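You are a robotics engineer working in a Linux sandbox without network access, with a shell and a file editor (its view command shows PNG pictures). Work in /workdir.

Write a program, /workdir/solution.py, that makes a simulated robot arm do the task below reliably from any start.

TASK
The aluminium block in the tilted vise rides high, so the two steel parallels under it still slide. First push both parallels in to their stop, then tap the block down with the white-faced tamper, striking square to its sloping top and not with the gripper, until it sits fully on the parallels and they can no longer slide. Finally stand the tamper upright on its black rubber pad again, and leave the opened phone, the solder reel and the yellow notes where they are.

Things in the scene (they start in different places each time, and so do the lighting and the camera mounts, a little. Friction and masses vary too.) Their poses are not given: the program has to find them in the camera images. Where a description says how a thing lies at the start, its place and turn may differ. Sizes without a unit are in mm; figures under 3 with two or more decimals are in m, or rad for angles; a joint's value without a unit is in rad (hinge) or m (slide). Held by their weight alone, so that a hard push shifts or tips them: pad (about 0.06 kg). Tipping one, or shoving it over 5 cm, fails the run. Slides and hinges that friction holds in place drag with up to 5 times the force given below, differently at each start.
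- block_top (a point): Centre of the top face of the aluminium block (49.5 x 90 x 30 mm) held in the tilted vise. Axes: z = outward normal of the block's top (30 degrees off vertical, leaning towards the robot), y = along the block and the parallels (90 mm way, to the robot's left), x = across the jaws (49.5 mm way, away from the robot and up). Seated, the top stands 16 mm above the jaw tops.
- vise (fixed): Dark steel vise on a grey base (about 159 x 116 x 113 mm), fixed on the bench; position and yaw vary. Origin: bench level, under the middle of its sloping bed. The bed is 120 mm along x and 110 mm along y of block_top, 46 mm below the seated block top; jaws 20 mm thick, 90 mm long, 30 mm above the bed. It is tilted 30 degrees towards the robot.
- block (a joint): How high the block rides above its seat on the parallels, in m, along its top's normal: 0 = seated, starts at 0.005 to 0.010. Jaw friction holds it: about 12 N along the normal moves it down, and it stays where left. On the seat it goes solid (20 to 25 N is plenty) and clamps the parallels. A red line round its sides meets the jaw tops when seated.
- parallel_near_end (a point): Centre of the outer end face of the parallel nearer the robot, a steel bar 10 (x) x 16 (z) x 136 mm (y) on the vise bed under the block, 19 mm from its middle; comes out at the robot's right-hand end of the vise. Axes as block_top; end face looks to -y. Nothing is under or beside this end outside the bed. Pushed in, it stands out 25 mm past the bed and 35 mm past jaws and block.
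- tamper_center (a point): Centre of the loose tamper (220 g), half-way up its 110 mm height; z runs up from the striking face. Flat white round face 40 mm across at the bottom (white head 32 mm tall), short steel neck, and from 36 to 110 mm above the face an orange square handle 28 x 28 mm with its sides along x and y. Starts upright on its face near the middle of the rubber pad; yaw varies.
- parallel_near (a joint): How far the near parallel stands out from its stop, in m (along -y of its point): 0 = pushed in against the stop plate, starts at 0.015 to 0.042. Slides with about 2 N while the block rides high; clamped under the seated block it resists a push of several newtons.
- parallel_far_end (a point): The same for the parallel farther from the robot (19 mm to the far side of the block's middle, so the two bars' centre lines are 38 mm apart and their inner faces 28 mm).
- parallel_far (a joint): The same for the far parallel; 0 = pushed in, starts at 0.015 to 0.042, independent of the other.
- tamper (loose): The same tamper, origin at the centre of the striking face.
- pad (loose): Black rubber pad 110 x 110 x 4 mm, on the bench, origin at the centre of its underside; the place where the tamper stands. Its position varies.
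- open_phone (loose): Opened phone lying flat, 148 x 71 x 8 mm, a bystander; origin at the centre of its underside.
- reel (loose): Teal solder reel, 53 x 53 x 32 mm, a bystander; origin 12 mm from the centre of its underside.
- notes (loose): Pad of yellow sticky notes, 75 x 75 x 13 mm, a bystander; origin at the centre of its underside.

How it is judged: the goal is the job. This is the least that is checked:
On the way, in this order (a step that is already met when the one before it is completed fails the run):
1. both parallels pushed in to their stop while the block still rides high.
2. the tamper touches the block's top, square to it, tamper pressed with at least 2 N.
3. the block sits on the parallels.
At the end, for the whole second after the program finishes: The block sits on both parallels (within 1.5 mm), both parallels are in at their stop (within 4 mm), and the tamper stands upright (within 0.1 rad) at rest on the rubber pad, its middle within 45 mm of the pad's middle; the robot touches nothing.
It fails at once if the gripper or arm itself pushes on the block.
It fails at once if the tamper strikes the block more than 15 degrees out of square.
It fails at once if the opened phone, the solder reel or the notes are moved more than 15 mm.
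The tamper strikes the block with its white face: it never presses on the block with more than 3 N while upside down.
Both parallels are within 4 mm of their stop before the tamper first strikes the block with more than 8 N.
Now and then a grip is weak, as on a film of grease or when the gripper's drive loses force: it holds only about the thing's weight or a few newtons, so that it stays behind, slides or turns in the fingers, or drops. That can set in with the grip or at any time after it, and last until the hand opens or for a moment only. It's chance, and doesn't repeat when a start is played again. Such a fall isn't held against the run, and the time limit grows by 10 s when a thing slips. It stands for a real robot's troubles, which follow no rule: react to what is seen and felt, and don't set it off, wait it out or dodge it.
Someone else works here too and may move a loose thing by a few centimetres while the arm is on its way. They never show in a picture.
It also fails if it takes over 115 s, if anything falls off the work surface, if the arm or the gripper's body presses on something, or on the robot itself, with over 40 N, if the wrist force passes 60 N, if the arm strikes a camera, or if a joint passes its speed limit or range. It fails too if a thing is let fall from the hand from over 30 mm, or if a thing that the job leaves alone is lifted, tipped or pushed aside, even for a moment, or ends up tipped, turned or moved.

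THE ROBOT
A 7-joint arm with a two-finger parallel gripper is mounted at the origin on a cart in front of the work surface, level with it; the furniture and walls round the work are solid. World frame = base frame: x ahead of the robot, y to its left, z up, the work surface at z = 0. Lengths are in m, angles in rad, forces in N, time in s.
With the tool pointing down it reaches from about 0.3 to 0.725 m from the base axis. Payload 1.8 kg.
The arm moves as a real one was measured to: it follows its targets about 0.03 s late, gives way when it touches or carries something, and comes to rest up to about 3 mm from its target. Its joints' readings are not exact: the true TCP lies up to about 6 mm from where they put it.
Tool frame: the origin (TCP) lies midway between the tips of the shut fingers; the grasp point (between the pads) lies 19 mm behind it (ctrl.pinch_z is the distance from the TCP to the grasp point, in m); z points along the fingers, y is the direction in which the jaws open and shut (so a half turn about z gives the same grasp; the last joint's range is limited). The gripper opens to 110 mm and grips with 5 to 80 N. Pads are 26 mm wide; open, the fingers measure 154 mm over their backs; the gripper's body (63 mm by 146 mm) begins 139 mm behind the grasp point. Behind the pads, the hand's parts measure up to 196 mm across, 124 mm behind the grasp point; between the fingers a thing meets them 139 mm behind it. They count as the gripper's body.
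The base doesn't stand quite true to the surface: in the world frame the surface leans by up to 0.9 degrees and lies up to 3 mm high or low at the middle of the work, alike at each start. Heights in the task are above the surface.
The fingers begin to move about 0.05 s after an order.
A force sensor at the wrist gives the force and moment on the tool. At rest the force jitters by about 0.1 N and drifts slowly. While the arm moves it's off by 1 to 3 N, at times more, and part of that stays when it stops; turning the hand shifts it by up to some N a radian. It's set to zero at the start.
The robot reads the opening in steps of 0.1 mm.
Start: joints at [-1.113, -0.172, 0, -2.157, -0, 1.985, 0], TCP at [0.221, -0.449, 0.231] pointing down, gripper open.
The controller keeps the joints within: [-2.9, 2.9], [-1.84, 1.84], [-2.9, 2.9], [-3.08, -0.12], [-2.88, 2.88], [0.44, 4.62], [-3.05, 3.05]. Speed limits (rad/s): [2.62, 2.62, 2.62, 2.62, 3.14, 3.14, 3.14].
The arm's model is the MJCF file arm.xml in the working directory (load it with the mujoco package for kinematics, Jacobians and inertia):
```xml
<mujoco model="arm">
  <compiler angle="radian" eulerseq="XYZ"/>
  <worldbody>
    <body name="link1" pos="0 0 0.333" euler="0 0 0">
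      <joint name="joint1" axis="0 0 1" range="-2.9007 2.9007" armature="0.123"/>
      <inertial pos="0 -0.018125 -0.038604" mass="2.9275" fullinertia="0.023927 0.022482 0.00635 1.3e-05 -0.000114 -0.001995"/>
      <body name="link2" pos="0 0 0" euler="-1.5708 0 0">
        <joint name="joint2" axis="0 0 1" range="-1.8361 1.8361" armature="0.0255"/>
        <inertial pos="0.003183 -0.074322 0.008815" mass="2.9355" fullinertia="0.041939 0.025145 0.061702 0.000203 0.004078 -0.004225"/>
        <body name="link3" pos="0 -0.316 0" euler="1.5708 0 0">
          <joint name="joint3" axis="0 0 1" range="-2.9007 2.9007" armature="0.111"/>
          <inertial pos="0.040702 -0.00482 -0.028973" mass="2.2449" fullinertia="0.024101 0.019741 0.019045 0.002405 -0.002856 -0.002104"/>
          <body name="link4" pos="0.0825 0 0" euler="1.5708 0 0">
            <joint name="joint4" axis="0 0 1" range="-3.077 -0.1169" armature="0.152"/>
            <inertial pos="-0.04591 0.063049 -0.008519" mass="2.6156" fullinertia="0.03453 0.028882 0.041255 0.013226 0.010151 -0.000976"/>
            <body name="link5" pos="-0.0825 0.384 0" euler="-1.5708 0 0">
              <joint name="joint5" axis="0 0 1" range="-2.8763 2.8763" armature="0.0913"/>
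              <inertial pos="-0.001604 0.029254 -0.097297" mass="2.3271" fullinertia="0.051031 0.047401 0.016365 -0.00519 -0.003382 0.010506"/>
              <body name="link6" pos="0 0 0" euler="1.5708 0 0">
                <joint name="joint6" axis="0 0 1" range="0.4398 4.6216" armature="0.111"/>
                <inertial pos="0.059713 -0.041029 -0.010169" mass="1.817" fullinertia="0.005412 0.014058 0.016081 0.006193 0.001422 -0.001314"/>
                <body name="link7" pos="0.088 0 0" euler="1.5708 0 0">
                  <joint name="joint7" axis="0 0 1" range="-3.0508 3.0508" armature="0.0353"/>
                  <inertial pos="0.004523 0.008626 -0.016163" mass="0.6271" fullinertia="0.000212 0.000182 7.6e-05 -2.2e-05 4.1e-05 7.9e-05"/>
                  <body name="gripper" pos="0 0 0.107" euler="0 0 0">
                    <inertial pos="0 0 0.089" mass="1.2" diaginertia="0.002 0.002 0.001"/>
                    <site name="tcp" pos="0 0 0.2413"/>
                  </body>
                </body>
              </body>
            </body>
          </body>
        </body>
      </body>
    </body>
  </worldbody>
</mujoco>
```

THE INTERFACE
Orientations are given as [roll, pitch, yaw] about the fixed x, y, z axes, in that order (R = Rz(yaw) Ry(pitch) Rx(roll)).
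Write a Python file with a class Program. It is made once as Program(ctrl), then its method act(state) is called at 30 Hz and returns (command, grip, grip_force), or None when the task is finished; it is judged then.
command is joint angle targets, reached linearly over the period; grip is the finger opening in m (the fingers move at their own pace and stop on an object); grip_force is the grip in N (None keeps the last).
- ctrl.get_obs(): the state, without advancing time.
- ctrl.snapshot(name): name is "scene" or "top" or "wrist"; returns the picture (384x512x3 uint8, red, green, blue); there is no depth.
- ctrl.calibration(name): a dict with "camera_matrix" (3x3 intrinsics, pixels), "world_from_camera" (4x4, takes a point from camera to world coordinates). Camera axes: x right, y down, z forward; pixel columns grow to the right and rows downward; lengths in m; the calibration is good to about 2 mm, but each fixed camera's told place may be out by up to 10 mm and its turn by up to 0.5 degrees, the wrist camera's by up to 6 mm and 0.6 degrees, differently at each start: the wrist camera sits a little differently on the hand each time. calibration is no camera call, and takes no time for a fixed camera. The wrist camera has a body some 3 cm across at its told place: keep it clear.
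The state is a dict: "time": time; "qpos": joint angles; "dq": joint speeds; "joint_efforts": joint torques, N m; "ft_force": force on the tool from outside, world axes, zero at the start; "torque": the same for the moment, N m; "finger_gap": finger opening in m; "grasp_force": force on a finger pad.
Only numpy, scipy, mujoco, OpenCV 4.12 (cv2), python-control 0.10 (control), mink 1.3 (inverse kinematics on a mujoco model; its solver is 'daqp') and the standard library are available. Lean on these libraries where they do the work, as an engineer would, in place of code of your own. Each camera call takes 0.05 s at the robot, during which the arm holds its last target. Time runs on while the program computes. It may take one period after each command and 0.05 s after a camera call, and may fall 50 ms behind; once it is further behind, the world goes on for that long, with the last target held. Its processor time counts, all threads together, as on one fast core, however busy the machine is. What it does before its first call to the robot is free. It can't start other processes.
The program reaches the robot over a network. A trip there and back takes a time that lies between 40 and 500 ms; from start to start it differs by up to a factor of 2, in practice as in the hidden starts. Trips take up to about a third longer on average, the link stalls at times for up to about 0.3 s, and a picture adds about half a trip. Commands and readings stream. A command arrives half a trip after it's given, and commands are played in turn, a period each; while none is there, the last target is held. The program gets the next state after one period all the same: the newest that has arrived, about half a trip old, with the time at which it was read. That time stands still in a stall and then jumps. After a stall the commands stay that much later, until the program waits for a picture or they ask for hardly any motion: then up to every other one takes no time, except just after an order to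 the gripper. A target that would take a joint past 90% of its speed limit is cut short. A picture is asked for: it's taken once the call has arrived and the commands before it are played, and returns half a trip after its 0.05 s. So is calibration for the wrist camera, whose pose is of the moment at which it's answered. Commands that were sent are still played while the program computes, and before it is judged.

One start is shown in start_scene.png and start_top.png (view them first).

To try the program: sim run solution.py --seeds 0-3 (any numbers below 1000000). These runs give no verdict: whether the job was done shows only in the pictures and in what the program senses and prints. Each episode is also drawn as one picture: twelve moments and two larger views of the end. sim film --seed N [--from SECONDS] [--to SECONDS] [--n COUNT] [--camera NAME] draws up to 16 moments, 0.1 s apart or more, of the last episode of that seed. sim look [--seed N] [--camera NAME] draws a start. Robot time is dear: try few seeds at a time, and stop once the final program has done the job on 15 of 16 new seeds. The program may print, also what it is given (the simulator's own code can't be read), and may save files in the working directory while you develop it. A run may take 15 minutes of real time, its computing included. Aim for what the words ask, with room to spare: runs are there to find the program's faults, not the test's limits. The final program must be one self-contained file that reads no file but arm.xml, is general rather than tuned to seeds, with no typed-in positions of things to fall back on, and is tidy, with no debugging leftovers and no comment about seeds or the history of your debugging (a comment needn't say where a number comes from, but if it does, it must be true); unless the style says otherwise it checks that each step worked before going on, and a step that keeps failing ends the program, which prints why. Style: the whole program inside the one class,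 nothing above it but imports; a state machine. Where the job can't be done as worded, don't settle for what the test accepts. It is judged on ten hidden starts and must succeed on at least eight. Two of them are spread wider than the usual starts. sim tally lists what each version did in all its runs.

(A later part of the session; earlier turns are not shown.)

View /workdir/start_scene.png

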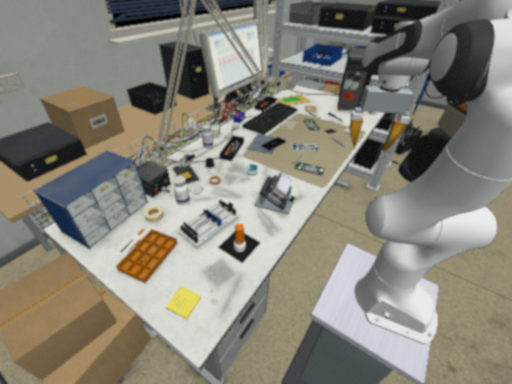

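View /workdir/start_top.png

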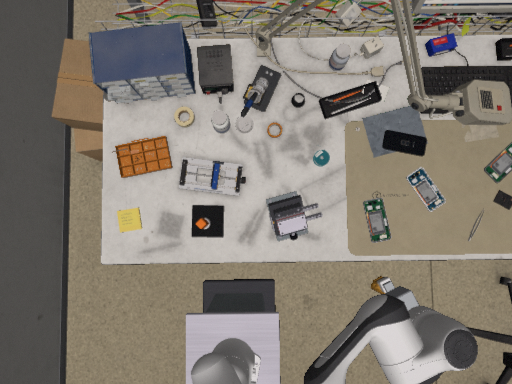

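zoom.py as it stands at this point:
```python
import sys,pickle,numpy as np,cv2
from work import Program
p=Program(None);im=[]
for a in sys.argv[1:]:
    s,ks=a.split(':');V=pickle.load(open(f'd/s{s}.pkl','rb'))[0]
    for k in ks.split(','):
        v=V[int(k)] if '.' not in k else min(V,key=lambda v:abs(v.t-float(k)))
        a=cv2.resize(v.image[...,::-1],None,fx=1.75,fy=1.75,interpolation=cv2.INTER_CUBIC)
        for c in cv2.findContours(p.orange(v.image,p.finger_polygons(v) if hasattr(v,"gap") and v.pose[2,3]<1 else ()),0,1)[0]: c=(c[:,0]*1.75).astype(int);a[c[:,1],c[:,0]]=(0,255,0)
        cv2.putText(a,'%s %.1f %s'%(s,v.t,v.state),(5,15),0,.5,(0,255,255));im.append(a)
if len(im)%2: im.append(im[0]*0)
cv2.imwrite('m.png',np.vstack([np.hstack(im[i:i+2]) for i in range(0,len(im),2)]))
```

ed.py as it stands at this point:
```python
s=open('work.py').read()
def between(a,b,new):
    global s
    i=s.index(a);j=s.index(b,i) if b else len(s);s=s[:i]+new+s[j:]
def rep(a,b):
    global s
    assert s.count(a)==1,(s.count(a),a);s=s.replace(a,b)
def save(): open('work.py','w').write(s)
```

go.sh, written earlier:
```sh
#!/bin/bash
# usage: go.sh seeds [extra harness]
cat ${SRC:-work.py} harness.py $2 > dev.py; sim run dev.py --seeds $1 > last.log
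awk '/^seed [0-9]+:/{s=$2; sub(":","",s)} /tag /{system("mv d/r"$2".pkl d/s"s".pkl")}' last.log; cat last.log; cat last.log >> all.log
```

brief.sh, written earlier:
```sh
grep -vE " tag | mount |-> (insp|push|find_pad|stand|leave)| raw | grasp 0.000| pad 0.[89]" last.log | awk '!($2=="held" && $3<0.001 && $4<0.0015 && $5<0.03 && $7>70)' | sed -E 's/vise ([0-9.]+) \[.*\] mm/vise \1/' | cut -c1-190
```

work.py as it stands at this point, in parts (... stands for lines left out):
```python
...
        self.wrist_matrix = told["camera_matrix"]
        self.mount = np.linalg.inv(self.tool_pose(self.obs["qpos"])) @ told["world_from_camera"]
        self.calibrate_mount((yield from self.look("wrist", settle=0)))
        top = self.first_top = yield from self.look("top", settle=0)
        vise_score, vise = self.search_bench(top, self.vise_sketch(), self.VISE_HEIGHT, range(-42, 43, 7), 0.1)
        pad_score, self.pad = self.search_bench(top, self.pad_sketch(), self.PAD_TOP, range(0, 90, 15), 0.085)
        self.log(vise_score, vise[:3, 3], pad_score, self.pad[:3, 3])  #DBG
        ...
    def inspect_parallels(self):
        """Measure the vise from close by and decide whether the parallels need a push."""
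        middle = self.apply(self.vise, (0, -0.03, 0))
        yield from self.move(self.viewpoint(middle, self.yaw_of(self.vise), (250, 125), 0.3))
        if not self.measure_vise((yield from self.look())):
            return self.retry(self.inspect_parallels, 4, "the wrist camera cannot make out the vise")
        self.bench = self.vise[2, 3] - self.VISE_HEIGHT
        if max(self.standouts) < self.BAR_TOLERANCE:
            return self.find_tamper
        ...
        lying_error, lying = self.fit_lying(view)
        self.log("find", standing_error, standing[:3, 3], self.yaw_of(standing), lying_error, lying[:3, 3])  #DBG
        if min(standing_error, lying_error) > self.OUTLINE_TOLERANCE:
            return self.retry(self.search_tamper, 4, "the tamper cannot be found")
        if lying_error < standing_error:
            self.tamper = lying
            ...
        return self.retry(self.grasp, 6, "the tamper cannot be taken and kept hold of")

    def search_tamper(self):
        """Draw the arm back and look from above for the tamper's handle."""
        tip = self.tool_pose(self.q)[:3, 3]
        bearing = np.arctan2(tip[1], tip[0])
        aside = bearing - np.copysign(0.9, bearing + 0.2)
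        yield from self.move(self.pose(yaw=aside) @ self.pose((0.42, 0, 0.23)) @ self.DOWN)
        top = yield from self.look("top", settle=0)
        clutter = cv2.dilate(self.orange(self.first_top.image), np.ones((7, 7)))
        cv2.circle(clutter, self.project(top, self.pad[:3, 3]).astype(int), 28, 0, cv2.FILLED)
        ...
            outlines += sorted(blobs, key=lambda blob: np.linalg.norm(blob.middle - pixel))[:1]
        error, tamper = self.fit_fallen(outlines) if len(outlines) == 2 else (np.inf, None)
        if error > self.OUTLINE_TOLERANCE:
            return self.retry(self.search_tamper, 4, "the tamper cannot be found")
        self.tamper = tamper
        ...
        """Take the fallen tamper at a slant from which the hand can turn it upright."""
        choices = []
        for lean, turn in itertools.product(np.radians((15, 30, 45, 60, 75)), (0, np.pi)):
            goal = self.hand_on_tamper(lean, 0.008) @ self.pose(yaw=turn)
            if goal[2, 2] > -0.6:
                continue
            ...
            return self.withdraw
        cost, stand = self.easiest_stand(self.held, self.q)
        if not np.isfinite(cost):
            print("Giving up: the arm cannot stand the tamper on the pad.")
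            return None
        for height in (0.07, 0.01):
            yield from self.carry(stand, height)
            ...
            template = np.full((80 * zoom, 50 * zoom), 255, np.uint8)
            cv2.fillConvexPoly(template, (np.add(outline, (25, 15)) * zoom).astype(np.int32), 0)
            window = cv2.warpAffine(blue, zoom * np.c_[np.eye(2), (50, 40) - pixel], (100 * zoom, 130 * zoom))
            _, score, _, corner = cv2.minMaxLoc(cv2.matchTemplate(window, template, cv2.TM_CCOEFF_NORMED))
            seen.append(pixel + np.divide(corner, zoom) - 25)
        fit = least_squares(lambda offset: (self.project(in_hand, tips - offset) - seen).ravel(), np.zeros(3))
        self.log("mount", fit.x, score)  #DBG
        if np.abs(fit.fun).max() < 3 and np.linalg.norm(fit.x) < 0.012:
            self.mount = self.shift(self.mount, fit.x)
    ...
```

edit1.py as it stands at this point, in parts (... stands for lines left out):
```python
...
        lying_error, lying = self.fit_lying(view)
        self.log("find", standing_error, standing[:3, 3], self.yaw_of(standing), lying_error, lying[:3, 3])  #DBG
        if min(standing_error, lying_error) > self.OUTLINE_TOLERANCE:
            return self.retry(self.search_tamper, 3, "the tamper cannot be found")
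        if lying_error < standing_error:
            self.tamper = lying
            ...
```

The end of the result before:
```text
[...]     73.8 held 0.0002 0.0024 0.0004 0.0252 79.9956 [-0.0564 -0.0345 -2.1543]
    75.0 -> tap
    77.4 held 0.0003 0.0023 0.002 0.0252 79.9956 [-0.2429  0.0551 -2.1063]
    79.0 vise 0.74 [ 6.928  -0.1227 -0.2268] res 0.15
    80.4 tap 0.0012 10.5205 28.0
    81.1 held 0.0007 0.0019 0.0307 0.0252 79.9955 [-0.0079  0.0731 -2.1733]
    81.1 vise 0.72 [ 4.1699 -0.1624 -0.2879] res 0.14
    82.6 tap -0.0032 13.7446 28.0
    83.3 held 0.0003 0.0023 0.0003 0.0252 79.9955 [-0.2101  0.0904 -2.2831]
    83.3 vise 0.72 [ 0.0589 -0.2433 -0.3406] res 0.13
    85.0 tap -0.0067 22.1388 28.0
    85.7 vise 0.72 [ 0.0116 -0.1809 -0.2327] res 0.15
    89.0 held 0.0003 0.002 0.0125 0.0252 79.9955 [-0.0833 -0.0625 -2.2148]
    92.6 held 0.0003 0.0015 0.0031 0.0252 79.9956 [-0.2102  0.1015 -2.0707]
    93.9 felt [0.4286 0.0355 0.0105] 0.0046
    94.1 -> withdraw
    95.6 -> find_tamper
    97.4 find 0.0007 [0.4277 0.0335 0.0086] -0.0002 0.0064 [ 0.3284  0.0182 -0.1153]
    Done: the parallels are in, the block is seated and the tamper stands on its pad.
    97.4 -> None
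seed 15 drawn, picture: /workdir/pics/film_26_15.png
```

```bash
cd /workdir; sim film --seed 13 --from 37.8 --to 41 --n 12 --camera wrist | awk '{print $NF}' | tail -1 | xargs -I{} cp {} m2.png; python zoom.py 13:43.3,45.9 51:19.6,24.5 14:54.6,61.0
```

View /workdir/m.png

View /workdir/m2.png

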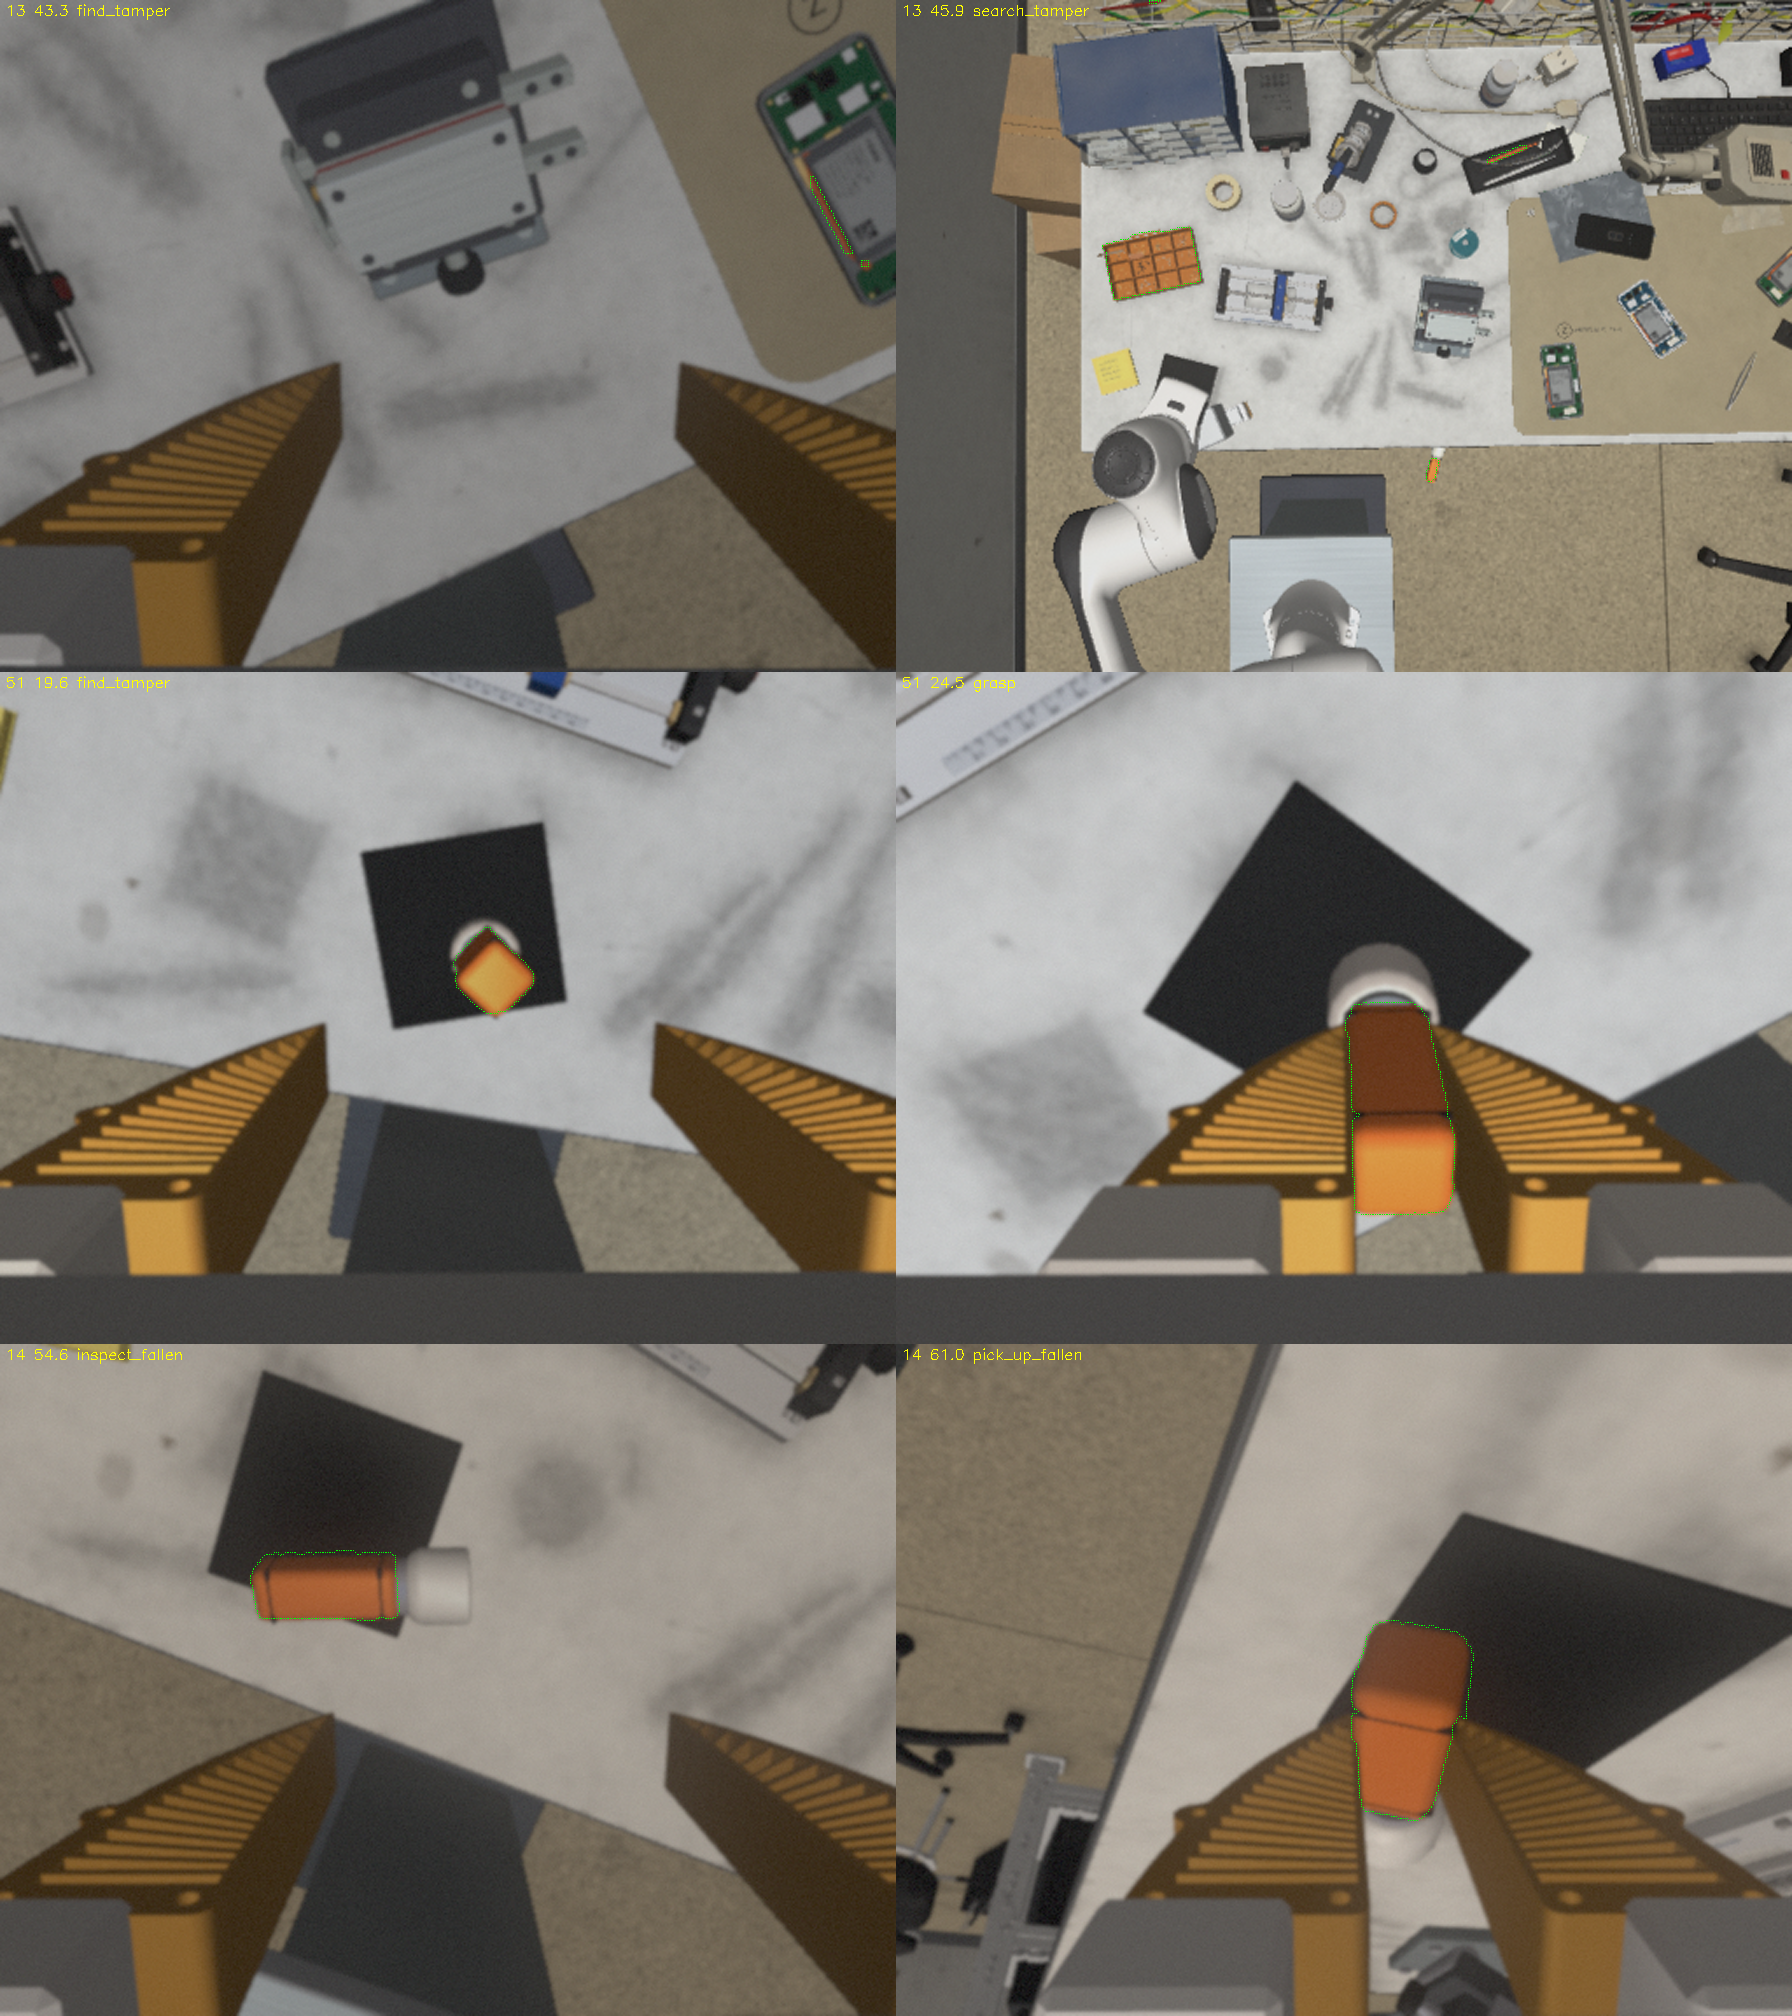

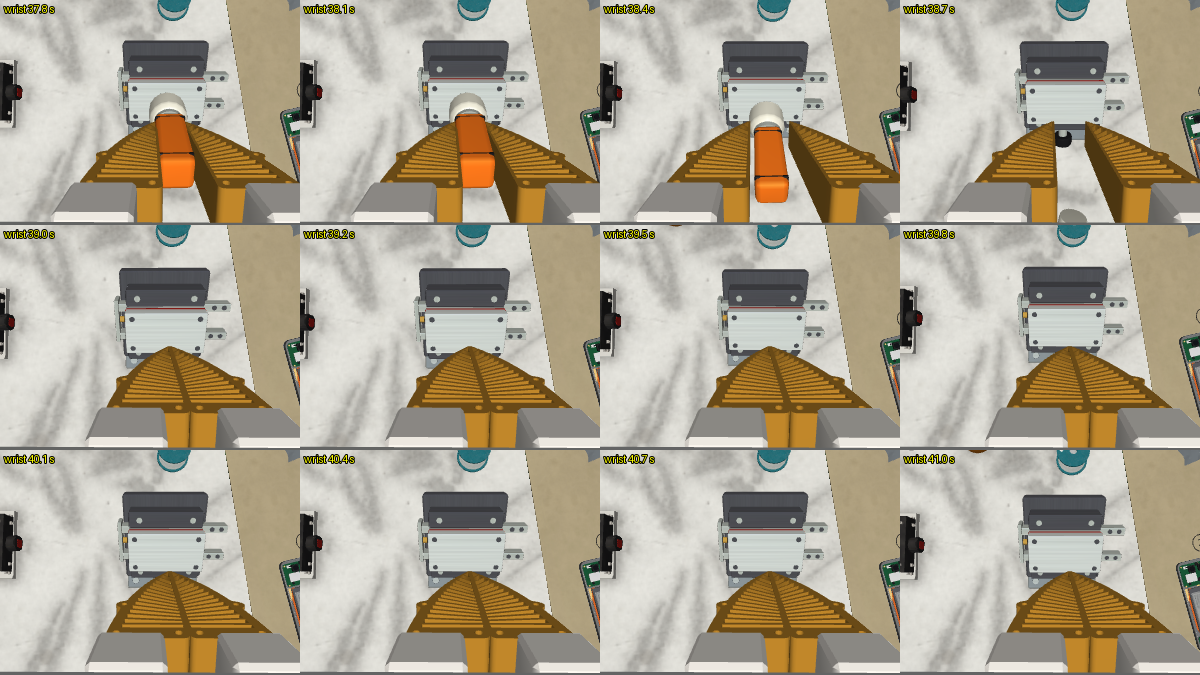

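```bash
cd /workdir; cat > edit6.py <<'E'
from ed import *
import ed
between("        yield from self.move(self.viewpoint(middle","        self.bench = self.vise",'''        for pixel in ((250, 125), (290, 150), (220, 100)):
            yield from self.move(self.viewpoint(middle, self.yaw_of(self.vise), pixel, 0.3))
            if self.measure_vise((yield from self.look())):
                break
        else:
            return self.give_up("the wrist camera cannot make out the vise")
''')
between("        tip = self.tool_pose(self.q)[:3, 3]","        top = yield from self.look(\"top\", settle=0)\n        clutter","        yield from self.move(self.first_top.tool)\n")
rep("Draw the arm back and look from above for the tamper's handle.","Draw the arm back to its start and look from above for a new patch of orange.")
rep("self.hand_on_tamper(lean, 0.008)","self.hand_on_tamper(lean, 0.013)")
rep('''            print("Giving up: the arm cannot stand the tamper on the pad.")
            return None''','''            return self.give_up("the arm cannot stand the tamper on the pad")''')
ed.s=ed.s.replace("self.search_tamper, 4","self.search_tamper, 3")
rep("_, score, _, corner = cv2.minMaxLoc(cv2.matchTemplate(window, template, cv2.TM_CCOEFF_NORMED))","corner = cv2.minMaxLoc(cv2.matchTemplate(window, template, cv2.TM_CCOEFF_NORMED))[3]")
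rep('fit.x, score)  #DBG','fit.x)  #DBG')
save()
E
python edit6.py; grep -v '#DBG' work.py > solution.py; sed -n 1,500p solution.py
```

```bash
cd /workdir; cat > fE.py <<'E'

Base2 = Program
class Program(Base2):
    n=0;once=False
    def grasp(s):
        if not s.once: s.once=True; s.tamper=s.shift(s.tamper,(0.02,0.03,0))
        return (yield from super().grasp())
    def act(s, st):
        r=super().act(st)
        if r is not None and (s.routine.__name__=='tap' or s.n):
            s.n+=1
            if s.n<10: return r[0],0.032,r[2]
        return r
E
./go.sh 17 fE.py >/dev/null; bash brief.sh
```

```text
import itertools
from types import SimpleNamespace

import cv2
import mink
import mujoco
import numpy as np
from scipy.interpolate import CubicSpline
from scipy.ndimage import median_filter
from scipy.optimize import least_squares
from scipy.spatial.transform import Rotation, Slerp


class Program:
    """Pushes the parallels in, taps the block down on them and puts the tamper back.

    A state machine: each state is a generator that yields once per control period
    and returns the next state. Poses are 4x4 matrices; units are m, rad, N and s.
    """

    PERIOD = 1 / 30
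    OPEN = 0.11
    GRIP_FORCE = 80.0
    DOWN = np.diag([1.0, -1.0, -1.0, 1.0])
    CUBE = np.array(list(itertools.product((-0.5, 0.5), repeat=3)))
    RING = np.array([(np.cos(angle), np.sin(angle)) for angle in np.radians(range(0, 360, 10))]).T

    # The vise frame is block_top with the block seated. Holes and screws are its landmarks.
    VISE_TILT = np.radians(30)
    VISE_HEIGHT = 0.105
    BLOCK_HOLES = np.array([[x, y, -0.0013] for x in (-0.018, 0.018) for y in (-0.037, 0.037)])
    JAW_SCREWS = np.array([[0.035, y, -0.016] for y in (-0.032, 0.032)])
    BAR_X = (-0.019, 0.019)
    BAR_TOP = -0.030
    BAR_END = -0.080
    BAR_HOLES_Y = (-0.072, -0.060)
    BAR_TOLERANCE = 0.0012
    SEAT_TOLERANCE = 0.0006

    # The tamper frame has its origin in the striking face and z up the handle.
    PAD_TOP = 0.004
    HANDLE_MIDDLE = np.array((0, 0, 0.073))
    HANDLE_SIZE = np.array((0.028, 0.028, 0.074))
    OUTLINE_TOLERANCE = 0.002
    GRIP_HEIGHT = 0.062
    # The hand leans on the handle by half the vise's tilt, so the elbow need not fold up fully.
    GRIP_LEAN = VISE_TILT / 2
    CARRY_HEIGHT = 0.14

    TAP_FORCE = 28.0
    MAX_TAP_FORCE = 52.0
    TAP_SPEED = 0.024  # mean over the downstroke
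    ARM_STIFFNESS = 4000.0  # on the high side, so that taps grow cautiously

    def __init__(self, ctrl):
        cv2.setNumThreads(1)
        self.ctrl = ctrl
        model = mujoco.MjModel.from_xml_path("arm.xml")
        model.jnt_range[:] += (0.08, -0.08)
        self.arm = mink.Configuration(model)
        self.limits = [mink.ConfigurationLimit(model)]
        self.tool_task = mink.FrameTask("tcp", "site", 1.0, 0.4, lm_damping=1.0)
        self.posture_task = mink.PostureTask(model, [0, 0, 0.003, 0.004, 0.002, 0, 0], gain=0.05)
        self.posture_task.set_target(np.array([0, 0, 0, -2.0, 0, 2.0, 0]))
        self.obs = self.q = None
        self.grip = self.OPEN
        self.tries = {}
        self.failed = False
        self.wrist_matrix = self.mount = self.first_top = None
        self.vise = self.rise = self.standouts = self.pad = self.tamper = None
        self.bench = 0.0  # height of the bench top
        self.held = None  # the tamper's pose in the tool frame while it is in the hand
        self.held_as_seen = None  # the same as the camera last measured it, for telling slips
        self.seated = False
        self.routine = self.survey()

    def act(self, state):
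        self.obs = state
        if self.q is None:
            self.q = np.array(state["qpos"])
        while self.routine is not None:
            try:
                next(self.routine)
                return self.q.copy(), self.grip, self.GRIP_FORCE
            except StopIteration as end:
                self.routine = end.value() if end.value else None
        return None

    # ------------------------------------------------------------------ states

    def survey(self):
        """Calibrate the wrist camera, and find the vise and the pad from above."""
        told = self.ctrl.calibration("wrist")
        self.wrist_matrix = told["camera_matrix"]
        self.mount = np.linalg.inv(self.tool_pose(self.obs["qpos"])) @ told["world_from_camera"]
        self.calibrate_mount((yield from self.look("wrist", settle=0)))
        top = self.first_top = yield from self.look("top", settle=0)
        vise_score, vise = self.search_bench(top, self.vise_sketch(), self.VISE_HEIGHT, range(-42, 43, 7), 0.1)
        pad_score, self.pad = self.search_bench(top, self.pad_sketch(), self.PAD_TOP, range(0, 90, 15), 0.085)
        if min(vise_score, pad_score) < 0.55:
            return self.retry(self.survey, 2, "the top camera does not show the vise and the pad")
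        self.vise = vise @ self.pose(pitch=-self.VISE_TILT)
        self.tamper = self.pad
        return self.inspect_parallels

    def inspect_parallels(self):
        """Measure the vise from close by and decide whether the parallels need a push."""
        middle = self.apply(self.vise, (0, -0.03, 0))
        for pixel in ((250, 125), (290, 150), (220, 100)):
            yield from self.move(self.viewpoint(middle, self.yaw_of(self.vise), pixel, 0.3))
            if self.measure_vise((yield from self.look())):
                break
        else:
            return self.give_up("the wrist camera cannot make out the vise")
        self.bench = self.vise[2, 3] - self.VISE_HEIGHT
        if max(self.standouts) < self.BAR_TOLERANCE:
            return self.find_tamper
        return self.retry(self.push_parallels, 3, "the parallels do not go in to their stop")

    def push_parallels(self):
        """Push each parallel that stands out with the back of the shut fingers; the arm yields at the stop."""
        self.grip = 0.0
        inward = self.vise[:3, 1]
        for x, standout in zip(self.BAR_X, self.standouts):
            if standout < self.BAR_TOLERANCE:
                continue
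            end = self.apply(self.vise, (x, self.BAR_END, self.BAR_TOP))
            at_stop = self.pose(end - (0, 0, 0.018) - 0.009 * inward, yaw=self.yaw_of(self.vise)) @ self.DOWN
            start = self.shift(at_stop, -(standout + 0.012) * inward)
            yield from self.move(self.shift(start, (0, 0, 0.05)))
            yield from self.move(start)
            yield from self.feel(self.shift(at_stop, 0.018 * inward), 0.028, 20.0)
            yield from self.hold(0.2)
            yield from self.move(self.shift(at_stop, -0.008 * inward))
            yield from self.move(self.shift(at_stop, -0.015 * inward + (0, 0, 0.06)))
        self.grip = self.OPEN
        return self.inspect_parallels

    def find_tamper(self):
        """Look down on where the tamper was last known to be, and see whether it stands."""
        spot = np.r_[self.apply(self.tamper, self.HANDLE_MIDDLE)[:2], 0.06]
        bearing = np.arctan2(spot[1], spot[0])
        yield from self.move(self.viewpoint(spot, bearing, (260, 155), 0.37))
        view = yield from self.look()
        pad_seen = self.measure_pad(view)
        standing_error, standing = self.fit_standing(view, bearing)
        lying_error, lying = self.fit_lying(view)
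        if min(standing_error, lying_error) > self.OUTLINE_TOLERANCE:
            return self.retry(self.search_tamper, 3, "the tamper cannot be found")
        if lying_error < standing_error:
            self.tamper = lying
            return self.inspect_fallen
        self.tamper = standing
        if self.seated and pad_seen and np.linalg.norm(standing[:2, 3] - self.pad[:2, 3]) < 0.03:
            print("Done: the parallels are in, the block is seated and the tamper stands on its pad.")
            return None
        return self.retry(self.grasp, 6, "the tamper cannot be taken and kept hold of")

    def search_tamper(self):
        """Draw the arm back to its start and look from above for a new patch of orange."""
        yield from self.move(self.first_top.tool)
        top = yield from self.look("top", settle=0)
        clutter = cv2.dilate(self.orange(self.first_top.image), np.ones((7, 7)))
        cv2.circle(clutter, self.project(top, self.pad[:3, 3]).astype(int), 28, 0, cv2.FILLED)
        _, _, stats, centres = cv2.connectedComponentsWithStats(self.orange(top.image) & ~clutter)
        for blob in np.argsort(-stats[1:, cv2.CC_STAT_AREA]) + 1:
            spot = self.back_project(top, centres[blob], 0.03)
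            if stats[blob, cv2.CC_STAT_AREA] > 30 and spot[0] > 0.3 and np.linalg.norm(spot) < 0.8:
                found_before = np.linalg.norm(spot - self.tamper[:3, 3]) < 0.01
                self.tamper = self.pose(spot)
                return self.inspect_fallen if found_before else self.find_tamper
        return self.find_tamper

    def grasp(self):
        """Take the standing tamper, looking again on the way in case it has been moved."""
        lean = self.reachable_lean()
        if lean is None:
            return self.give_up("the tamper stands out of reach")
        for stand_off, allowance in ((0.09, 0.012), (0.0, 0.006)):
            yield from self.move(self.hand_on_tamper(lean, self.ctrl.pinch_z - stand_off))
            view = yield from self.look()
            error, tamper = self.fit_standing(view, self.yaw_of(self.tamper))
            moved = np.linalg.norm(tamper[:3, 3] - self.tamper[:3, 3])
            if error < self.OUTLINE_TOLERANCE:
                self.tamper = tamper
            if error > self.OUTLINE_TOLERANCE or moved > allowance:
                return self.withdraw
        if not (yield from self.close_on_tamper()):
            return self.withdraw
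        stand = self.tool_pose(self.q) @ self.held
        yield from self.carry(stand, 0.012)
        if self.has_slipped((yield from self.look())):
            yield from self.carry(stand, 0.0)
            return self.withdraw
        yield from self.carry(stand, self.CARRY_HEIGHT)
        return self.find_pad if self.seated else self.retry(self.tap, 4, "the tamper keeps slipping")

    def inspect_fallen(self):
        """Measure from two sides how the fallen tamper lies; it may be propped on something."""
        spot = np.r_[self.apply(self.tamper, self.HANDLE_MIDDLE)[:2], 0.03]
        outlines = []
        for pixel in ((320, 140), (190, 140)):
            yield from self.move(self.viewpoint(spot, np.arctan2(spot[1], spot[0]), pixel, 0.36))
            blobs = self.outlines((yield from self.look()))
            outlines += sorted(blobs, key=lambda blob: np.linalg.norm(blob.middle - pixel))[:1]
        error, tamper = self.fit_fallen(outlines) if len(outlines) == 2 else (np.inf, None)
        if error > self.OUTLINE_TOLERANCE:
            return self.retry(self.search_tamper, 3, "the tamper cannot be found")
        self.tamper = tamper
        return self.retry(self.pick_up_fallen, 3, "the fallen tamper cannot be stood up")

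    def pick_up_fallen(self):
        """Take the fallen tamper at a slant from which the hand can turn it upright."""
        choices = []
        for lean, turn in itertools.product(np.radians((15, 30, 45, 60, 75)), (0, np.pi)):
            goal = self.hand_on_tamper(lean, 0.013) @ self.pose(yaw=turn)
            if goal[2, 2] > -0.6:
                continue
            lowest = goal[2, 3] - 0.013 * abs(goal[2, 0])
            goal = self.shift(goal, (0, 0, max(self.bench + 0.003 - lowest, 0)))
            cost, q = self.route_cost([self.shift(goal, (0, 0, self.CARRY_HEIGHT)), goal], self.q)
            if np.isfinite(cost):
                choices.append((cost + self.easiest_stand(np.linalg.inv(goal) @ self.tamper, q)[0] + 2 * lean, goal))
        cost, goal = min(choices, key=lambda choice: choice[0], default=(np.inf, None))
        if not np.isfinite(cost):
            return self.give_up("the fallen tamper lies out of reach")
        self.grip = 0.055
        yield from self.move(self.shift(goal, (0, 0, self.CARRY_HEIGHT)))
        yield from self.move(self.shift(goal, (0, 0, 0.03)))
        yield from self.look(settle=0.1)
        yield from self.feel(goal, 0.02, 5.0)
        if not (yield from self.close_on_tamper()):
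            return self.withdraw
        self.held = self.held_as_seen
        yield from self.move(self.shift(goal, (0, 0, self.CARRY_HEIGHT)))
        return self.stand_on_pad

    def tap(self):
        """Strike along the block's normal, looking at the grip and the block between blows."""
        normal = self.vise[:3, 2]
        on_seat = self.vise @ self.pose((-0.002, 0, 0)) @ np.linalg.inv(self.held)
        clear, aim = self.rise + 0.008, self.rise - 0.006
        wanted, blow = self.TAP_FORCE, None
        yield from self.move(self.shift(on_seat, 0.06 * normal))
        if self.has_slipped((yield from self.look())):
            return self.find_pad
        yield from self.move(self.shift(on_seat, clear * normal))
        for _ in range(14):
            view = yield from self.look()
            if self.has_slipped(view):
                return self.leave_block
            before = self.rise
            if not self.measure_vise(view):
                clear += 0.012
                if clear > 0.06:
                    return self.give_up("the wrist camera cannot make out the block")
                yield from self.move(self.shift(on_seat, clear * normal))
                continue
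            if max(self.standouts) > 0.003:
                return self.give_up("a parallel has come out again")
            if blow is not None:
                if blow > wanted - 6:
                    if self.rise < self.SEAT_TOLERANCE:
                        self.seated = True
                        return self.leave_block
                    if before - self.rise < 0.0015:
                        wanted = min(wanted + 12, self.MAX_TAP_FORCE)
                aim -= min((wanted - blow) / self.ARM_STIFFNESS, 0.005)
            if aim < -0.025:
                return self.leave_block
            blow = yield from self.strike(self.shift(on_seat, aim * normal), clear - aim)
        return self.give_up("the block does not go down on to the parallels")

    def leave_block(self):
        """Back the tamper off the block."""
        yield from self.move(self.shift(self.tool_pose(self.q), (0, 0, 0.04)))
        return self.find_pad

    def find_pad(self):
        """Carry the tamper to where the pad can be seen, in case it has been moved."""
        if not self.holding():
            return self.withdraw
        spot = self.pad[:3, 3]
        yield from self.move(self.viewpoint(spot, np.arctan2(spot[1], spot[0]), (260, 100), 0.42))
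        view = yield from self.look()
        self.has_slipped(view)
        self.measure_pad(view)
        return self.stand_on_pad

    def stand_on_pad(self):
        """Lower the tamper, upright, on to the middle of the pad until the pad takes its weight."""
        if not self.holding():
            return self.withdraw
        cost, stand = self.easiest_stand(self.held, self.q)
        if not np.isfinite(cost):
            return self.give_up("the arm cannot stand the tamper on the pad")
        for height in (0.07, 0.01):
            yield from self.carry(stand, height)
            if self.has_slipped((yield from self.look())):
                if not self.holding():
                    return self.withdraw
                yield from self.carry(stand, height)
        below = self.shift(self.tool_pose(self.q), (0, 0, -0.028))
        if (yield from self.feel(below, 0.008, 2.0)):
            yield from self.move(self.tool_pose(self.obs["qpos"]), 0.2)
        elif self.holding() and not self.has_slipped((yield from self.look())):
            return self.retry(self.stand_on_pad, 2, "the pad cannot be felt under the tamper")
        return self.withdraw

    def withdraw(self):
        """Let go and back the hand away."""
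        self.held, self.grip = None, self.OPEN
        yield from self.hold(0.4)
        tool = self.tool_pose(self.q)
        if tool[2, 3] < 0.13:
            back = tool @ self.pose((0, 0, -0.05))
            yield from self.move(self.shift(back, (0, 0, max(0.15 - back[2, 3], 0))))
        return None if self.failed else self.find_tamper

    def retry(self, state, limit, reason):
        """Go to state, unless that has been done limit times for this reason already."""
        self.tries[reason] = self.tries.get(reason, 0) + 1
        return state if self.tries[reason] <= limit else self.give_up(reason)

    def give_up(self, reason):
        """End the program, after putting the tamper back if it is in the hand."""
        print(f"Giving up: {reason}.")
        tidy_up = self.holding() and not self.failed
        self.failed = True
        return self.leave_block if tidy_up else None

    # --------------------------------------------------------- tamper handling

    def holding(self):
        return self.held is not None and self.obs["finger_gap"] > 0.015

    def hand_on_tamper(self, lean, reach):
        """Tool pose that leans on the handle, with the fingertips reach past the place of the grip."""
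        return self.tamper @ self.pose((0, 0, self.GRIP_HEIGHT), pitch=lean) @ self.DOWN @ self.pose((0, 0, reach))

    def reachable_lean(self):
        """The hand's lean on the standing tamper, reduced if the elbow would have to stretch out."""
        for lean in np.linspace(self.GRIP_LEAN, -self.GRIP_LEAN / 3, 5):
            goal = self.hand_on_tamper(lean, self.ctrl.pinch_z)
            cost, q = self.route_cost([goal, self.shift(goal, (0, 0, self.CARRY_HEIGHT))], self.q)
            if np.isfinite(cost) and q[3] < -0.8:
                return lean
        return None

    def carry(self, stand, height):
        """Bring the held tamper to height above the pose stand."""
        yield from self.move(self.shift(stand, (0, 0, height)) @ np.linalg.inv(self.held))

    def close_on_tamper(self):
        """Shut the fingers and report whether the handle is between them."""
        self.grip = 0.0
        yield from self.hold(0.5)
        view = yield from self.look()
        self.held = np.linalg.inv(view.tool) @ self.tamper
        lean = np.arctan2(-self.held[0, 2], -self.held[2, 2])
        self.held = self.pose(self.held[:3, 3] * (1, 0, 1), pitch=lean) @ self.DOWN
        error, self.held_as_seen = self.fit_held(view)
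        return self.holding() and self.obs["finger_gap"] < 0.033 and error < self.OUTLINE_TOLERANCE

    def has_slipped(self, view):
        """Report whether the grip has gone slack or the tamper has slid, turned or gone; follow it if so."""
        if not self.holding():
            return True
        error, seen = self.fit_held(view)
        grip_point = (0, 0, self.GRIP_HEIGHT)
        slide = np.linalg.norm(self.apply(seen, grip_point) - self.apply(self.held_as_seen, grip_point))
        turn = np.linalg.norm(seen[:3, 2] - self.held_as_seen[:3, 2])
        if error > self.OUTLINE_TOLERANCE:
            return True
        if slide > 0.004 or turn > 0.08:
            self.held = self.held_as_seen = seen
            return True
        return self.obs["grasp_force"] < 0.8 * self.GRIP_FORCE

    def strike(self, goal, stroke):
        """One blow, aimed past the surface so that the arm's give sets the force, which is returned."""
        normal, start, readings = self.vise[:3, 2], self.tool_pose(self.q), [self.obs]
        for _ in itertools.chain(self.move(goal, stroke / self.TAP_SPEED), self.move(start, 0.6)):
            yield
            readings.append(self.obs)
        # The readings come late: wait until they show the rebound.
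        heights = [self.tool_pose(reading["qpos"])[:3, 3] @ normal for reading in readings]
        for _ in self.hold(1.5):
            if heights[-1] > min(heights) + 0.002:
                break
            yield
            readings.append(self.obs)
            heights.append(self.tool_pose(self.obs["qpos"])[:3, 3] @ normal)
        forces = {reading["time"]: (reading["ft_force"] - readings[0]["ft_force"]) @ normal for reading in readings}
        return median_filter(list(forces.values()), 5).max()

    def easiest_stand(self, held, q):
        """Cost and pose of the tamper on the pad, at the heading that the arm reaches most easily."""
        choices = []
        for yaw in np.radians(range(0, 360, 30)):
            stand = self.pose(self.pad[:3, 3], yaw=yaw)
            goal = stand @ np.linalg.inv(held)
            choices.append((self.route_cost([self.shift(goal, (0, 0, 0.07)), goal], q)[0], stand))
        return min(choices, key=lambda choice: choice[0])

    # ---------------------------------------------------------------- geometry

    @staticmethod
    def pose(position=(0, 0, 0), roll=0.0, pitch=0.0, yaw=0.0):
        result = np.eye(4)
        result[:3, :3] = Rotation.from_euler("xyz", (roll, pitch, yaw)).as_matrix()
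        result[:3, 3] = position
        return result

    @staticmethod
    def shift(pose, offset):
        result = pose.copy()
        result[:3, 3] += offset
        return result

    @staticmethod
    def apply(pose, points):
        return np.asarray(points) @ pose[:3, :3].T + pose[:3, 3]

    @staticmethod
    def yaw_of(pose):
        """Heading of a frame whose y axis is about level."""
        return np.arctan2(-pose[0, 1], pose[1, 1])

    def tool_pose(self, q):
        self.arm.update(q)
        return self.arm.get_transform_frame_to_world("tcp", "site").as_matrix()

    # ------------------------------------------------------------------ motion

    def plan(self, goal, q):
        """Joint waypoints that take the tool from q to goal along a straight line."""
        start = self.tool_pose(q)
        turns = Rotation.from_matrix([start[:3, :3], goal[:3, :3]])
        offset = goal[:3, 3] - start[:3, 3]
        count = 2 + int(np.linalg.norm(offset) / 0.03 + (turns[0].inv() * turns[1]).magnitude() / 0.15)
        shares = np.linspace(0, 1, count + 1)[1:]
        path = [q]
        for share, turn in zip(shares, Slerp((0, 1), turns)(shares).as_matrix()):
            self.tool_task.set_target(mink.SE3.from_rotation_and_translation(
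                mink.SO3.from_matrix(turn), start[:3, 3] + share * offset))
            tasks = [self.tool_task, self.posture_task] if count > 4 else [self.tool_task]
            for _ in range(3):
                step = mink.solve_ik(self.arm, tasks, 1.0, "daqp", 1e-5, limits=self.limits)
                self.arm.integrate_inplace(step, 1.0)
            path.append(self.arm.q.copy())
        return np.array(path)

    def route_cost(self, goals, q):
        """How hard it is to pass through goals (infinite if out of reach), and the joints at the end."""
        cost = 0.0
        for goal in goals:
            path = self.plan(goal, q)
            q = path[-1]
            if np.abs(self.tool_pose(q) - goal).max() > 0.003 or np.abs(np.diff(path, axis=0)).max() > 0.6:
                return np.inf, q
            cost += self.sweep(path) + 0.2 * np.abs(q - path[0]).sum()
        if (goals[-1] @ self.mount)[2, 3] < 0.08:
            return np.inf, q
        fingers = self.apply(goals[-1], [(0, y, -z) for y in (-0.05, 0, 0.05) for z in np.linspace(0, 0.25, 6)])
        in_vise = self.apply(np.linalg.inv(self.pose(self.vise[:3, 3], yaw=self.yaw_of(self.vise))), fingers)
        overlap = np.min((0.1, 0.095, 0.11) - np.abs(in_vise - (0.015, -0.015, -0.06)), axis=1)
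        return cost + 100 * np.maximum(overlap, 0).sum(), q

    @staticmethod
    def sweep(path):
        """The fastest joint's peak speed if the path were run evenly in one second."""
        return np.abs(np.diff(path, axis=0)).max() * (len(path) - 1)

    def follow(self, path, shares):
        """Command the path at the given shares of its length, keeping track of a carried tamper."""
        for self.q in CubicSpline(np.linspace(0, 1, len(path)), path)(shares):
            if self.holding():
                self.tamper = self.tool_pose(self.obs["qpos"]) @ self.held
            yield

    def move(self, goal, duration=None):
        """Move the tool along a straight line with minimum jerk."""
        distance = np.linalg.norm(goal[:3, 3] - self.tool_pose(self.q)[:3, 3])
        path = self.plan(goal, self.q)
        duration = max(duration or 0.4 + 2.2 * np.sqrt(distance), self.sweep(path) / 0.8)
        t = np.linspace(0, 1, int(duration / self.PERIOD) + 2)[1:]
        yield from self.follow(path, t ** 3 * (10 - 15 * t + 6 * t ** 2))

    def feel(self, goal, speed, limit):
        """Move evenly towards goal; stop and return True if the opposing force passes limit."""
        offset = goal[:3, 3] - self.tool_pose(self.q)[:3, 3]
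        distance, rest = np.linalg.norm(offset), self.obs["ft_force"]
        shares = np.linspace(0, 1, int(distance / speed / self.PERIOD) + 2)[1:]
        for _ in self.follow(self.plan(goal, self.q), shares):
            yield
            if (rest - self.obs["ft_force"]) @ offset / distance > limit:
                return True
        return False
```

```text
seed 17: ran (111.88 s, 1.14 s of it while the program computed)
  peaks (forces smoothed over 0.04 s; joint_speed as a share of its limit): {'wrist_N': 25.03, 'joint_speed': 0.55}
  printed:
    1.1 0.9014 [ 0.4775 -0.1948  0.105 ] 0.8979 [0.4729 0.1345 0.004 ]
    3.5 vise 0.87 [ 7.5886 40.2141 37.1861] res 0.13
    18.2 vise 0.85 [7.6857 0.3646 0.2002] res 0.13
    18.2 -> find_tamper
    20.7 find 0.0007 [0.4891 0.1209 0.0082] -0.1596 0.0075 [ 0.3995  0.1019 -0.1422]
    20.7 -> grasp
    20.7   lean 0.2618 1.4846 [-0.0112  0.1896  0.2601 -1.8017  0.0557  1.7441  0.3937]
    22.6 -> withdraw
    23.1 -> find_tamper
    24.9 find 0.0004 [0.4893 0.1216 0.0082] -0.2035 0.007 [ 0.3897  0.1034 -0.1346]
    24.9 -> grasp
    24.9   lean 0.2618 1.2522 [ 0.0288  0.1036  0.1603 -1.9095  0.0846  1.7687  0.367 ]
    29.9 closed 0.0004 [0.0158 0.     0.0402] [0.0161 0.0001 0.0414] [-0.2602  0.     -0.9655] [-0.2742 -0.     -0.9617] 0.0258 79.72
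    32.5 -> tap
    34.9 -> withdraw
    35.4 -> find_tamper
    37.7 find 0.004 [0.376  0.1084 0.0082] 0.5143 0.001 [ 0.2699  0.0744 -0.0061]
    41.9 fallen 0.0005 [0.3509 0.1064 0.0185] [(array([0.9063, 0.4199, 0.0474]), np.float64(7.793561348039324)), (array([-0.9063, -0.4199, -0.0474]), np.float64(15.61502784092767))]
    41.9 -> pick_up_fallen
    41.9   option 75.0 0 4.1318 inf
    41.9   option 75.0 3.1416 6.0051 15.1008
    51.0 closed 0.0006 [-0.0594  0.      0.0073] [-0.0653  0.0001 -0.0064] [ 0.9663  0.     -0.2573] [ 0.9994 -0.     -0.0358] 0.0257 78.74
    57.2 held 0.0028 0.0668 0.9729 0.0257 78.7396 [ 0.1792  0.0153 -1.8432]
    59.7 felt [0.4859 0.127  0.0036] 0.0042
    59.9 -> withdraw
    61.5 -> find_tamper
    66.9 find 0.0004 [0.4989 0.1172 0.0082] -0.4949 0.0069 [ 0.4443  0.0368 -0.1393]
    66.9 -> grasp
    66.9   lean 0.2618 1.3611 [ 0.3115  0.0946 -0.179  -1.9267  0.1738  1.8024  0.5679]
    71.8 closed 0.0003 [0.0154 0.     0.0404] [ 0.0155 -0.0001  0.0414] [-0.2587  0.     -0.9659] [-0.2675 -0.     -0.9636] 0.0274 12.0662
    73.3 held 0.0003 0.012 0.0043 0.0274 12.0662 [-0.2889 -0.0595 -0.5518]
    73.3 SLIP [0.0185 0.     0.053 ] [-0.2633  0.     -0.9647]
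    73.8 -> withdraw
    75.2 -> find_tamper
    77.0 find 0.0004 [0.4985 0.1164 0.0082] 1.0208 0.0068 [ 0.4327  0.0439 -0.1306]
    77.0 -> grasp
    77.0   lean 0.2618 1.4623 [ 0.3584  0.0813 -0.0307 -1.9444 -0.1689  1.819  -0.6346]
    82.0 closed 0.0005 [0.0164 0.     0.0401] [0.0167 0.0003 0.0421] [-0.2599  0.     -0.9656] [-0.2753  0.     -0.9614] 0.0252 79.9663
    84.6 -> tap
    88.7 vise 0.73 [ 7.2595 -0.0198 -0.0941] res 0.17
    90.0 tap 0.0017 10.6889 28.0
    90.8 vise 0.72 [ 6.3831  0.0121 -0.0264] res 0.15
    92.2 tap -0.0026 10.8866 28.0
    93.0 vise 0.72 [ 1.6098  0.0055 -0.0383] res 0.11
    94.8 tap -0.0069 18.0858 28.0
    95.5 vise 0.72 [ 0.1611  0.016  -0.073 ] res 0.17
    97.4 tap -0.0094 26.1103 28.0
    98.1 vise 0.72 [0.2199 0.0395 0.0076] res 0.12
    106.7 felt [0.4843 0.1255 0.0082] 0.0042
    107.0 -> withdraw
    108.5 -> find_tamper
    110.3 find 0.0004 [0.4857 0.1229 0.0082] -0.0081 0.0065 [ 0.3868  0.1021 -0.1329]
    Done: the parallels are in, the block is seated and the tamper stands on its pad.
    110.3 -> None
seed 17 drawn, picture: /workdir/pics/film_27_17.png
1 run
```

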